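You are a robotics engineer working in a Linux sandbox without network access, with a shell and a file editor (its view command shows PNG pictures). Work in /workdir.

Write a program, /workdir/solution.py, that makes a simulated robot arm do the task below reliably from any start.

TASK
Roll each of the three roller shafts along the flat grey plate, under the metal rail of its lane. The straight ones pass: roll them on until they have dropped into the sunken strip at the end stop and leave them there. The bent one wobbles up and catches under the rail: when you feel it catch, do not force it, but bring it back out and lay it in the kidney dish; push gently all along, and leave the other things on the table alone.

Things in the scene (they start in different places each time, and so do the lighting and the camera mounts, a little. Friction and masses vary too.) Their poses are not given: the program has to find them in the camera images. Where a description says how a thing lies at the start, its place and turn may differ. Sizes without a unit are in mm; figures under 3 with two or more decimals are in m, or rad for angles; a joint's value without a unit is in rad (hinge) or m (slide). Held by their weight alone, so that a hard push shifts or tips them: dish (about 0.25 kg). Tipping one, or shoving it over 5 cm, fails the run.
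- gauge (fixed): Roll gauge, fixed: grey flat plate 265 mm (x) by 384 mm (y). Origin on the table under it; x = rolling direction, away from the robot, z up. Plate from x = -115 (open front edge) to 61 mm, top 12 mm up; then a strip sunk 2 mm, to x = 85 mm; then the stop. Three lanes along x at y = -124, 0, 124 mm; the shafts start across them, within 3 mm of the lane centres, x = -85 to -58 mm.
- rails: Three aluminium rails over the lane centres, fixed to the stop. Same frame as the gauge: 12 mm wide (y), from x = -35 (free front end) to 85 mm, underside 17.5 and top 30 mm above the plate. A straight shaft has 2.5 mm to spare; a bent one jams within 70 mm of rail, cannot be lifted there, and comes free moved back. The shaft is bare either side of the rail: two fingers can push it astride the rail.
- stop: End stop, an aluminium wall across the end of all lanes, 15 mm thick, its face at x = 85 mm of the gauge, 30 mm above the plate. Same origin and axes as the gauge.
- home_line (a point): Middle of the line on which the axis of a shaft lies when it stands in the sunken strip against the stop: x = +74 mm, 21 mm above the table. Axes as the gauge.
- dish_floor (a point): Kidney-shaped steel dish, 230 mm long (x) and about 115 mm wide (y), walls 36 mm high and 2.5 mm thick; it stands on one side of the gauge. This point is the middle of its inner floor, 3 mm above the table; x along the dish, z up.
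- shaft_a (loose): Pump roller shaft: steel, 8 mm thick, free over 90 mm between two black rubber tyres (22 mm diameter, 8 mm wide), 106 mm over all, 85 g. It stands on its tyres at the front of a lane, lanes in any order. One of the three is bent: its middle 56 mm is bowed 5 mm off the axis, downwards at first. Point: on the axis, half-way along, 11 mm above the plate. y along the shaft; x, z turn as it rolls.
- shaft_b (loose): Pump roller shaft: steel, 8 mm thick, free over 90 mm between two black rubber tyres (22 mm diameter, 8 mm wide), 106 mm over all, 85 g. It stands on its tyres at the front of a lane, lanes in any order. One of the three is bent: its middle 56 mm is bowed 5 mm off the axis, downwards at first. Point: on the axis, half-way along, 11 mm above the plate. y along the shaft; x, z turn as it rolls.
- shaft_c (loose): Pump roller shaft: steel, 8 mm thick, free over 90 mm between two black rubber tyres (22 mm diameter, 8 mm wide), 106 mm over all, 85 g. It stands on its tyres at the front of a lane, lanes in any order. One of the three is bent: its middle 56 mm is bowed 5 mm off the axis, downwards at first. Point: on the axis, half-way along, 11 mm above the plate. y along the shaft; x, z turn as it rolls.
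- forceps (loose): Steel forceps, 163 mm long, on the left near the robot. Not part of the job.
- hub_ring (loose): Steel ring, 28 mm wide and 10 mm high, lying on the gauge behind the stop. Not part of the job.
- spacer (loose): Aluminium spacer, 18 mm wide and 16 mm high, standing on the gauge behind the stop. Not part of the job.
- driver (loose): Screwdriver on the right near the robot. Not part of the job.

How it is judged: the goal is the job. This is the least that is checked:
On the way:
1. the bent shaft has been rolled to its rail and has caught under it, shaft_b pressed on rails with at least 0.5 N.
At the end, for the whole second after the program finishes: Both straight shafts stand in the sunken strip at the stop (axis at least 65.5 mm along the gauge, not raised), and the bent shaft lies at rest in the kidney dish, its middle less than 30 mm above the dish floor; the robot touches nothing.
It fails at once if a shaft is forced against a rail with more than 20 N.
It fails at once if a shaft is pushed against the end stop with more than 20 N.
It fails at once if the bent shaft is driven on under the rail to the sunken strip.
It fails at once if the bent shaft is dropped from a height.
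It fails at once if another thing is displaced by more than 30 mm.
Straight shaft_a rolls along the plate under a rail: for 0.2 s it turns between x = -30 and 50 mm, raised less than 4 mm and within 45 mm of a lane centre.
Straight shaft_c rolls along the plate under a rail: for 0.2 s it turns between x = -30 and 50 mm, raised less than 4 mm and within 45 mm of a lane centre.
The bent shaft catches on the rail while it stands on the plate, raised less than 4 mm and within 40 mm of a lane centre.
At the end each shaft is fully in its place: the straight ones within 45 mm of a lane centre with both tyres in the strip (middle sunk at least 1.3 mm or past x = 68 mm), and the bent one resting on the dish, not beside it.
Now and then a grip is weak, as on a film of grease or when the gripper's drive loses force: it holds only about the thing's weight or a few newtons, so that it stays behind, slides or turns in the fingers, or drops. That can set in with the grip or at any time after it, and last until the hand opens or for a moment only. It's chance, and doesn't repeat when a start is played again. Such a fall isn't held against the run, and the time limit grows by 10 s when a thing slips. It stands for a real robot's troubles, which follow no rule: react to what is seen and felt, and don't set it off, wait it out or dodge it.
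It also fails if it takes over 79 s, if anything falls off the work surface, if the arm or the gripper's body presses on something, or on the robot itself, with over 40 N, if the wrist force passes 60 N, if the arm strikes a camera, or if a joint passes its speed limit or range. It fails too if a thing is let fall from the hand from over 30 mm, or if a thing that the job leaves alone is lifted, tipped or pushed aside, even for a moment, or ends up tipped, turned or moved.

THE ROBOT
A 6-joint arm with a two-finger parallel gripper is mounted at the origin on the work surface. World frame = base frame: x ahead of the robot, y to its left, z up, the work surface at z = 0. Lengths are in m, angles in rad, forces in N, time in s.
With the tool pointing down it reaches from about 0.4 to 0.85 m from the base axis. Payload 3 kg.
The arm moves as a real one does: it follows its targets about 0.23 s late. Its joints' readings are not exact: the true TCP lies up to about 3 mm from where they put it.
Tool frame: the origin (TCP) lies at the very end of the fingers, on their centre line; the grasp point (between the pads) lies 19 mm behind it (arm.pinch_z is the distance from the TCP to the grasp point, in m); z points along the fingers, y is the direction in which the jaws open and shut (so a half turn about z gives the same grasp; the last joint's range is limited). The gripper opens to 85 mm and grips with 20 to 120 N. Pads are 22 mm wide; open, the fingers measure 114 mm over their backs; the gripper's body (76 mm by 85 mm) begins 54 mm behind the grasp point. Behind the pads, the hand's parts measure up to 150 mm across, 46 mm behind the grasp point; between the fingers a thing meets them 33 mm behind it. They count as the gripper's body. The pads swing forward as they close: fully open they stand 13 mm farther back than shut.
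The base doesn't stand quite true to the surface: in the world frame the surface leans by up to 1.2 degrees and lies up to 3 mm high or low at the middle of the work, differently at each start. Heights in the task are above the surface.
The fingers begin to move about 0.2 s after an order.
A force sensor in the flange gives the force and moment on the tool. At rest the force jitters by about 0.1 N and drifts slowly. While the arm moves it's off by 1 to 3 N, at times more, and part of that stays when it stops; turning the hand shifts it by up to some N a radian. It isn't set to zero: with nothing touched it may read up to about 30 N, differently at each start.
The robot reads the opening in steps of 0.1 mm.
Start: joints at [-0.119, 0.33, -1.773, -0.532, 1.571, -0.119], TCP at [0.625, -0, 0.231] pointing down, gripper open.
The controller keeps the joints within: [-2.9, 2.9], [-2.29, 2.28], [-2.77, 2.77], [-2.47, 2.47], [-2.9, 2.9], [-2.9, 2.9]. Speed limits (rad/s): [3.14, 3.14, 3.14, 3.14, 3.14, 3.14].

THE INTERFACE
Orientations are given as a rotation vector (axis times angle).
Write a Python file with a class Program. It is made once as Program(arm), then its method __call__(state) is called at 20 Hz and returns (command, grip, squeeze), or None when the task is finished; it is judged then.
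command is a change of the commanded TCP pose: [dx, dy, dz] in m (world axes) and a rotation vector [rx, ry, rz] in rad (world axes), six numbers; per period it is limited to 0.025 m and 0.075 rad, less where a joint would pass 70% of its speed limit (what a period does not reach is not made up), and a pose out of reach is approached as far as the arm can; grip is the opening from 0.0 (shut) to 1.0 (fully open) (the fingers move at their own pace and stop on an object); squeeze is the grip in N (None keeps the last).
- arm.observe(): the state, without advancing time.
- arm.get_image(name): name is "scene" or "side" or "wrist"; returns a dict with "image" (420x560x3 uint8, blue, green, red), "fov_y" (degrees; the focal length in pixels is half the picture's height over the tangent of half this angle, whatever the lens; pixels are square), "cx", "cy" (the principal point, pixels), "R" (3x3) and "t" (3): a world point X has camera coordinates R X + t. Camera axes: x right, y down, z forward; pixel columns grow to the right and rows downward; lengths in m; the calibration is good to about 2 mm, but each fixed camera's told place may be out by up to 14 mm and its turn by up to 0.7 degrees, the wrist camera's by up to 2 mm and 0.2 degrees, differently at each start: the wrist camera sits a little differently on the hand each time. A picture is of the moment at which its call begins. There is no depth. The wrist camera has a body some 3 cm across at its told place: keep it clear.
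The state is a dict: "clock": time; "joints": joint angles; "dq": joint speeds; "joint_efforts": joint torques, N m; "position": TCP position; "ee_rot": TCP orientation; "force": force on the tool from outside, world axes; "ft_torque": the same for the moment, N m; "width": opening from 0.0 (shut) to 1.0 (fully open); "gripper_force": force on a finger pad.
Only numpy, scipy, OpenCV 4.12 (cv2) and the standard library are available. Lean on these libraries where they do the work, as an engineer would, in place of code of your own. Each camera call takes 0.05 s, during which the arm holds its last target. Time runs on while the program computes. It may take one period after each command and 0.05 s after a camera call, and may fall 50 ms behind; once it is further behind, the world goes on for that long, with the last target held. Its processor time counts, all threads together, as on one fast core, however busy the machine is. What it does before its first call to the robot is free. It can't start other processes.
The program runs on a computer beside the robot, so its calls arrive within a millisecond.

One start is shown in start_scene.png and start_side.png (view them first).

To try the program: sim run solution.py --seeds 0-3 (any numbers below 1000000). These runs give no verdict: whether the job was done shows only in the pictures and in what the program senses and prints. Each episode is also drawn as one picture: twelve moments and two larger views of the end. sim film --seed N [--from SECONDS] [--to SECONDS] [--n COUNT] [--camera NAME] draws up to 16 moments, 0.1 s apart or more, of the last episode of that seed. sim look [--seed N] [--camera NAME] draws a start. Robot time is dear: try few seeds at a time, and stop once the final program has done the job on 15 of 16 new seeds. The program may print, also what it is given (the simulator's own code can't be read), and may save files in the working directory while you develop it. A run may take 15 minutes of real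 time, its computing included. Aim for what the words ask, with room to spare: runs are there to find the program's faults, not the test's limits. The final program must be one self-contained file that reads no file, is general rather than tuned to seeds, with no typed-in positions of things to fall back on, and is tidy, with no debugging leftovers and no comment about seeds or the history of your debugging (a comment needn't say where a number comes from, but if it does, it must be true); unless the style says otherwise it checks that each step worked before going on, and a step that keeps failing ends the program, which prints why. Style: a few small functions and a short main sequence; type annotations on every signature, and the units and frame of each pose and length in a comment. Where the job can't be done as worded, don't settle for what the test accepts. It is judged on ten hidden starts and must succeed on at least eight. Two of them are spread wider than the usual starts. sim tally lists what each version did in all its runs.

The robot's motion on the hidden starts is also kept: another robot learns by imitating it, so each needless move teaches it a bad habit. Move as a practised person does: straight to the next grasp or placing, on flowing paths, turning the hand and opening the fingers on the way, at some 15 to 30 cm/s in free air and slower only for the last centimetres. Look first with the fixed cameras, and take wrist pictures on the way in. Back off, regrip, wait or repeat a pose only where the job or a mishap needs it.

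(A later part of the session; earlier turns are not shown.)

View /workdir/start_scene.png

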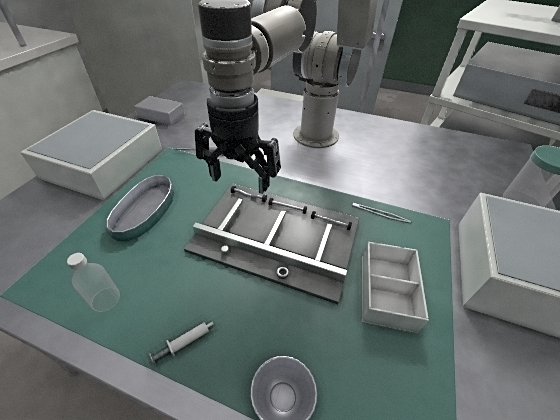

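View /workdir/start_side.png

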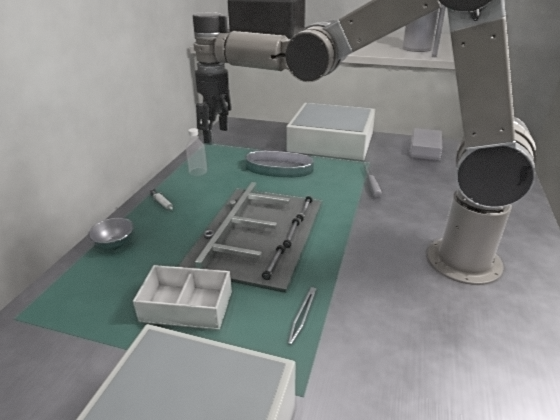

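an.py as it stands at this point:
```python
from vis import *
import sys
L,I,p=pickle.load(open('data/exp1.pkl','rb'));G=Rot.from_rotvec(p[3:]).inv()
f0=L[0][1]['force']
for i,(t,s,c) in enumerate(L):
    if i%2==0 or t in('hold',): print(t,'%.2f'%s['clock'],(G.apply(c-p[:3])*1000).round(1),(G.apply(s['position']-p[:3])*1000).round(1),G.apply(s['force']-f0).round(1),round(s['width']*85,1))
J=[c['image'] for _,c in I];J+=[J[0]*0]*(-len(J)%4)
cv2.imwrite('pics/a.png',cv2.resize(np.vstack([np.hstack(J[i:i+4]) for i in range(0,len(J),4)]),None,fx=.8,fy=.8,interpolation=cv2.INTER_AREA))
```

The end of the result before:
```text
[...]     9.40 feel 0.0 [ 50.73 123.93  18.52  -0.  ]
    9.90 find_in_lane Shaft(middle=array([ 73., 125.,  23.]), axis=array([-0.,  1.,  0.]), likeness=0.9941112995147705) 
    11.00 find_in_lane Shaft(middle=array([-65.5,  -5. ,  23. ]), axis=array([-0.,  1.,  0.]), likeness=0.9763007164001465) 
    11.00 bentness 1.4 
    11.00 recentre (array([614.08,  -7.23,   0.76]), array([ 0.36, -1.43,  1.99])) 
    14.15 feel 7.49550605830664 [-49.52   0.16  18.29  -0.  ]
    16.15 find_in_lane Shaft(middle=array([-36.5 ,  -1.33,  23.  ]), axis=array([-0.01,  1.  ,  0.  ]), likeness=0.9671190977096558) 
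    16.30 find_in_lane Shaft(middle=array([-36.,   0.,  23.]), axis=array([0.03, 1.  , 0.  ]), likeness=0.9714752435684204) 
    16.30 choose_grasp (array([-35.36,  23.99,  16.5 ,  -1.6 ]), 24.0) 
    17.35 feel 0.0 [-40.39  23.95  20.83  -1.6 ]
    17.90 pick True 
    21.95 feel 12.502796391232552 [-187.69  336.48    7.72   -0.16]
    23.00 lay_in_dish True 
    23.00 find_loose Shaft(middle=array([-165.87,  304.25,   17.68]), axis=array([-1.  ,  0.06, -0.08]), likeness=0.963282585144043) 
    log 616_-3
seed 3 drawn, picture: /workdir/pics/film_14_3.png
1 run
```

```bash
cd /workdir; cat > an.py <<'E'
import pickle,sys,cv2,numpy as np
np.set_printoptions(precision=1,suppress=True,linewidth=200)
L,I=pickle.load(open(f'data/log_{sys.argv[1]}.pkl','rb'))
for a in sys.argv[2:]:
    t0,t1,n=map(float,a.split(':'))
    for r in L[(L[:,0]>=t0)&(L[:,0]<=t1)][::int(n)]: print('%.2f'%r[0],r[1:4],r[5:8],'%.2f'%r[8],r[9:12]-L[0,9:12],r[12:14])
print('joints',L[:,14:20].min(0).round(2).tolist(),L[:,14:20].max(0).round(2).tolist())
J=[cv2.putText(np.nan_to_num(v['image']).astype(np.uint8),'%.2f'%t,(5,25),0,.8,(0,0,255),2) for t,c,v in I];J+=[J[0]*0]*(-len(J)%4)
cv2.imwrite('pics/a.png',cv2.resize(np.vstack([np.hstack(J[i:i+4]) for i in range(0,len(J),4)]),None,fx=.7,fy=.7,interpolation=cv2.INTER_AREA))
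E
python3 an.py 616_-3 13.7:14.7:1 16.9:19:2 21:22.6:2
```

View /workdir/pics/a.png

View /workdir/pics/film_14_3.png

```text
13.70 [-50.   0.  18.] [-51.4   0.1  18.6] -0.00 [-0.2 -0.  -0.5] [56.   0.1]
13.75 [-49.7   0.   18. ] [-51.1   0.1  18.6] -0.00 [-1.2 -0.5 -0.3] [56.   0.1]
13.80 [-49.4   0.   18. ] [-50.8   0.1  18.6] -0.00 [-1.3 -0.2 -0.1] [56.   0.1]
13.85 [-49.1   0.   18. ] [-50.5   0.1  18.6] -0.00 [-0.8 -0.6 -0.5] [56.   0.1]
13.90 [-48.8   0.   18. ] [-50.2   0.1  18.6] -0.00 [-1.4 -0.1 -0.6] [56.   0.2]
13.95 [-48.5   0.   18. ] [-49.9   0.1  18.5] -0.00 [-3.   0.1  0.7] [56.   1.2]
14.00 [-50.8   0.   18. ] [-49.8   0.2  18.4] -0.00 [-5.5 -0.1  2.3] [56.   2.4]
14.05 [-50.8   0.   18. ] [-49.6   0.2  18.4] -0.00 [-7.8 -0.1  3.4] [56.   3.5]
14.10 [-50.8   0.   18. ] [-49.5   0.2  18.3] -0.00 [-8.4 -0.   3.5] [56.   3.7]
14.15 [-51.6   0.   18.2] [-49.5   0.2  18.3] -0.00 [-8.2 -0.   3.2] [56.   3.7]
14.20 [-53.2   0.   18.7] [-49.5   0.2  18.3] -0.00 [-8.3  0.2  3. ] [56.   3.7]
14.25 [-54.9   0.   19.2] [-49.5   0.2  18.3] -0.00 [-8.2  0.1  3.2] [56.   3.7]
14.30 [-56.5   0.   19.8] [-49.5   0.2  18.3] -0.00 [-8.2 -0.2  3.3] [56.   3.7]
14.35 [-58.1   0.   20.5] [-49.5   0.2  18.3] -0.00 [-8.1 -0.4  3.3] [56.   3.7]
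14.40 [-59.4   0.   21.6] [-50.    0.3  18. ] -0.00 [-0.4 -0.4 -0.6] [56.   0.1]
14.45 [-60.6   0.   23.5] [-52.1   0.6  16.8] -0.00 [-0.4  0.2 -1.3] [56.  0.]
14.50 [-61.4   0.   27.3] [-54.4   1.   16.2] -0.00 [-0.5  0.3 -1.4] [56.  0.]
14.55 [-62.    0.   32.9] [-56.    1.3  17.1] -0.00 [-0.6 -0.4 -1.3] [56.  0.]
14.60 [-62.8   0.   40.2] [-57.4   1.5  18.6] -0.00 [-0.4 -0.4 -1.3] [56.  0.]
14.65 [-63.7   0.   48. ] [-58.4   1.7  21.1] -0.00 [-0.3 -0.8 -1.5] [56.  0.]
14.70 [-64.2   0.2  53.8] [-58.3   1.7  25.5] -0.00 [-0.9  0.1 -1.5] [56.  0.]
16.90 [-40.4  24.   26.1] [-43.5  24.1  42. ] -1.59 [-0.2 -0.9 -0.1] [36.  0.]
17.00 [-40.4  24.   22. ] [-41.7  24.   36.6] -1.60 [ 0.3 -1.8  0.1] [36.  0.]
17.10 [-40.4  24.   18.7] [-41.   24.   30.7] -1.60 [ 0.2 -1.5  0. ] [36.  0.]
17.20 [-40.4  24.   17.9] [-40.7  24.   25.8] -1.60 [ 0.4 -0.9 -0.1] [36.  0.]
17.30 [-40.4  24.   17.9] [-40.5  24.   22.1] -1.60 [-0.2 -1.9 -0.3] [36.  0.]
17.40 [-40.4  24.   16.7] [-40.3  23.9  18.8] -1.60 [-1.  -1.4 -0.3] [36.  0.]
17.50 [-40.4  24.   16.7] [-40.2  23.9  17.9] -1.60 [-0.2 -1.7 -0.5] [36.  0.]
17.60 [-40.4  24.   16.7] [-40.2  23.9  17.6] -1.60 [ 0.2 -1.6 -0.4] [30.1  0. ]
17.70 [-40.4  24.   16.7] [-40.1  23.9  17.4] -1.60 [ 1.  -1.2  0.1] [15.3  0.2]
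17.80 [-40.4  24.   16.7] [-40.1  23.9  17.4] -1.60 [ 0.  -1.4  0.4] [ 6.7 26.3]
17.90 [-40.8  24.   17.5] [-40.1  23.9  17.4] -1.60 [ 0.2 -1.6  0.3] [ 6.7 26.3]
18.00 [-43.5  24.   19.7] [-40.1  23.9  17.4] -1.60 [ 0.4 -1.3  0.2] [ 6.7 26.3]
18.10 [-50.1  24.   20.5] [-40.1  23.9  17.4] -1.60 [ 0.1 -1.4  0.2] [ 6.7 26.3]
18.20 [-53.4  24.   28. ] [-40.9  24.   17.5] -1.60 [ 1.4 -2.2 -1.1] [ 6.7 26.3]
18.30 [-54.2  24.   43.3] [-45.7  24.6  19. ] -1.60 [ 1.1 -0.8 -2.5] [ 6.7 26.2]
18.40 [-55.5  24.3  65.3] [-48.2  25.   26.6] -1.60 [-0.3 -2.2 -2.9] [ 6.7 26.2]
18.50 [-59.1  30.2  84.8] [-49.8  25.2  38.7] -1.60 [ 1.  -2.4 -2.4] [ 6.7 26.2]
18.60 [-65.2  43.5  94.1] [-51.3  25.5  55.4] -1.60 [ 0.7 -0.9 -2.2] [ 6.7 26.2]
18.70 [-72.8  61.4  95. ] [-53.8  28.   72.9] -1.58 [-0.6 -1.6 -1.8] [ 6.7 26.2]
18.80 [-80.4  79.4  95. ] [-58.4  37.   85.7] -1.54 [ 0.5 -2.3 -1.4] [ 6.7 26.2]
18.90 [-88.   97.4  95. ] [-64.7  50.8  92.4] -1.48 [ 1.2 -2.4 -1.7] [ 6.7 26.2]
19.00 [-95.5 115.4  95. ] [-71.9  67.1  95.1] -1.40 [ 0.1 -2.3 -1.1] [ 6.7 26.2]
21.00 [-188.7  336.3   11.6] [-189.3  335.2   21.5] -0.16 [ 0.2 -0.  -1.3] [ 6.7 26.2]
21.10 [-188.7  336.3   10.7] [-188.9  335.5   16.9] -0.16 [-0.5 -0.5 -1.2] [ 6.7 26.2]
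21.20 [-188.7  336.3    9.9] [-188.7  335.7   14.3] -0.16 [ 0.7 -0.2 -1. ] [ 6.7 26.2]
21.30 [-188.7  336.3    9. ] [-188.6  335.9   12.6] -0.16 [ 0.2 -0.7 -0.4] [ 6.7 26.2]
21.40 [-188.7  336.3    8.1] [-188.5  336.    11.4] -0.16 [ 0.5 -1.2 -0.9] [ 6.7 26.2]
21.50 [-188.7  336.3    7.2] [-188.5  336.    10.3] -0.16 [ 0.3 -0.5 -1.2] [ 6.7 26.2]
21.60 [-188.7  336.3    6.3] [-188.5  336.     9.3] -0.16 [-0.4 -0.4 -1. ] [ 6.7 26.2]
21.70 [-188.7  336.3    5.5] [-188.4  336.1    8.4] -0.16 [ 0.2 -0.4 -0.4] [ 6.7 26.2]
21.80 [-188.7  336.3    8.8] [-188.2  336.2    7.8] -0.16 [-1.4 -1.4  6.7] [ 6.7 26.9]
21.90 [-188.7  336.3    8.8] [-187.7  336.5    7.7] -0.16 [-2.  -1.4 10.1] [ 6.7 27.2]
22.00 [-188.7  336.3    9.9] [-187.7  336.5    8.8] -0.16 [-2.1 -1.4 10.6] [ 6.7 27.3]
22.10 [-188.7  336.3    9.9] [-187.7  336.5    8.8] -0.16 [-2.3 -1.4 10.7] [ 6.7 27.3]
22.20 [-188.7  336.3    9.9] [-187.7  336.5    8.8] -0.16 [0.1 0.1 0.6] [12.6  0. ]
22.30 [-188.7  336.3   13.1] [-187.9  336.4    8.7] -0.16 [-0.  -0.4  0.1] [27.4  0. ]
22.40 [-188.7  336.3   22.5] [-187.9  336.4    9.5] -0.16 [-0.7  0.  -0.7] [35.9  0. ]
22.50 [-188.9  336.3   38.3] [-187.1  336.8   13. ] -0.16 [ 0.1 -1.1 -1.2] [36.  0.]
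22.60 [-192.7  336.9   59.6] [-185.9  337.4   20.7] -0.16 [ 0.4 -0.8 -0.7] [36.  0.]
joints [-0.4, 0.33, -2.31, -1.46, 1.57, -0.42] [0.53, 0.88, -1.72, -0.53, 1.58, 1.47]
```

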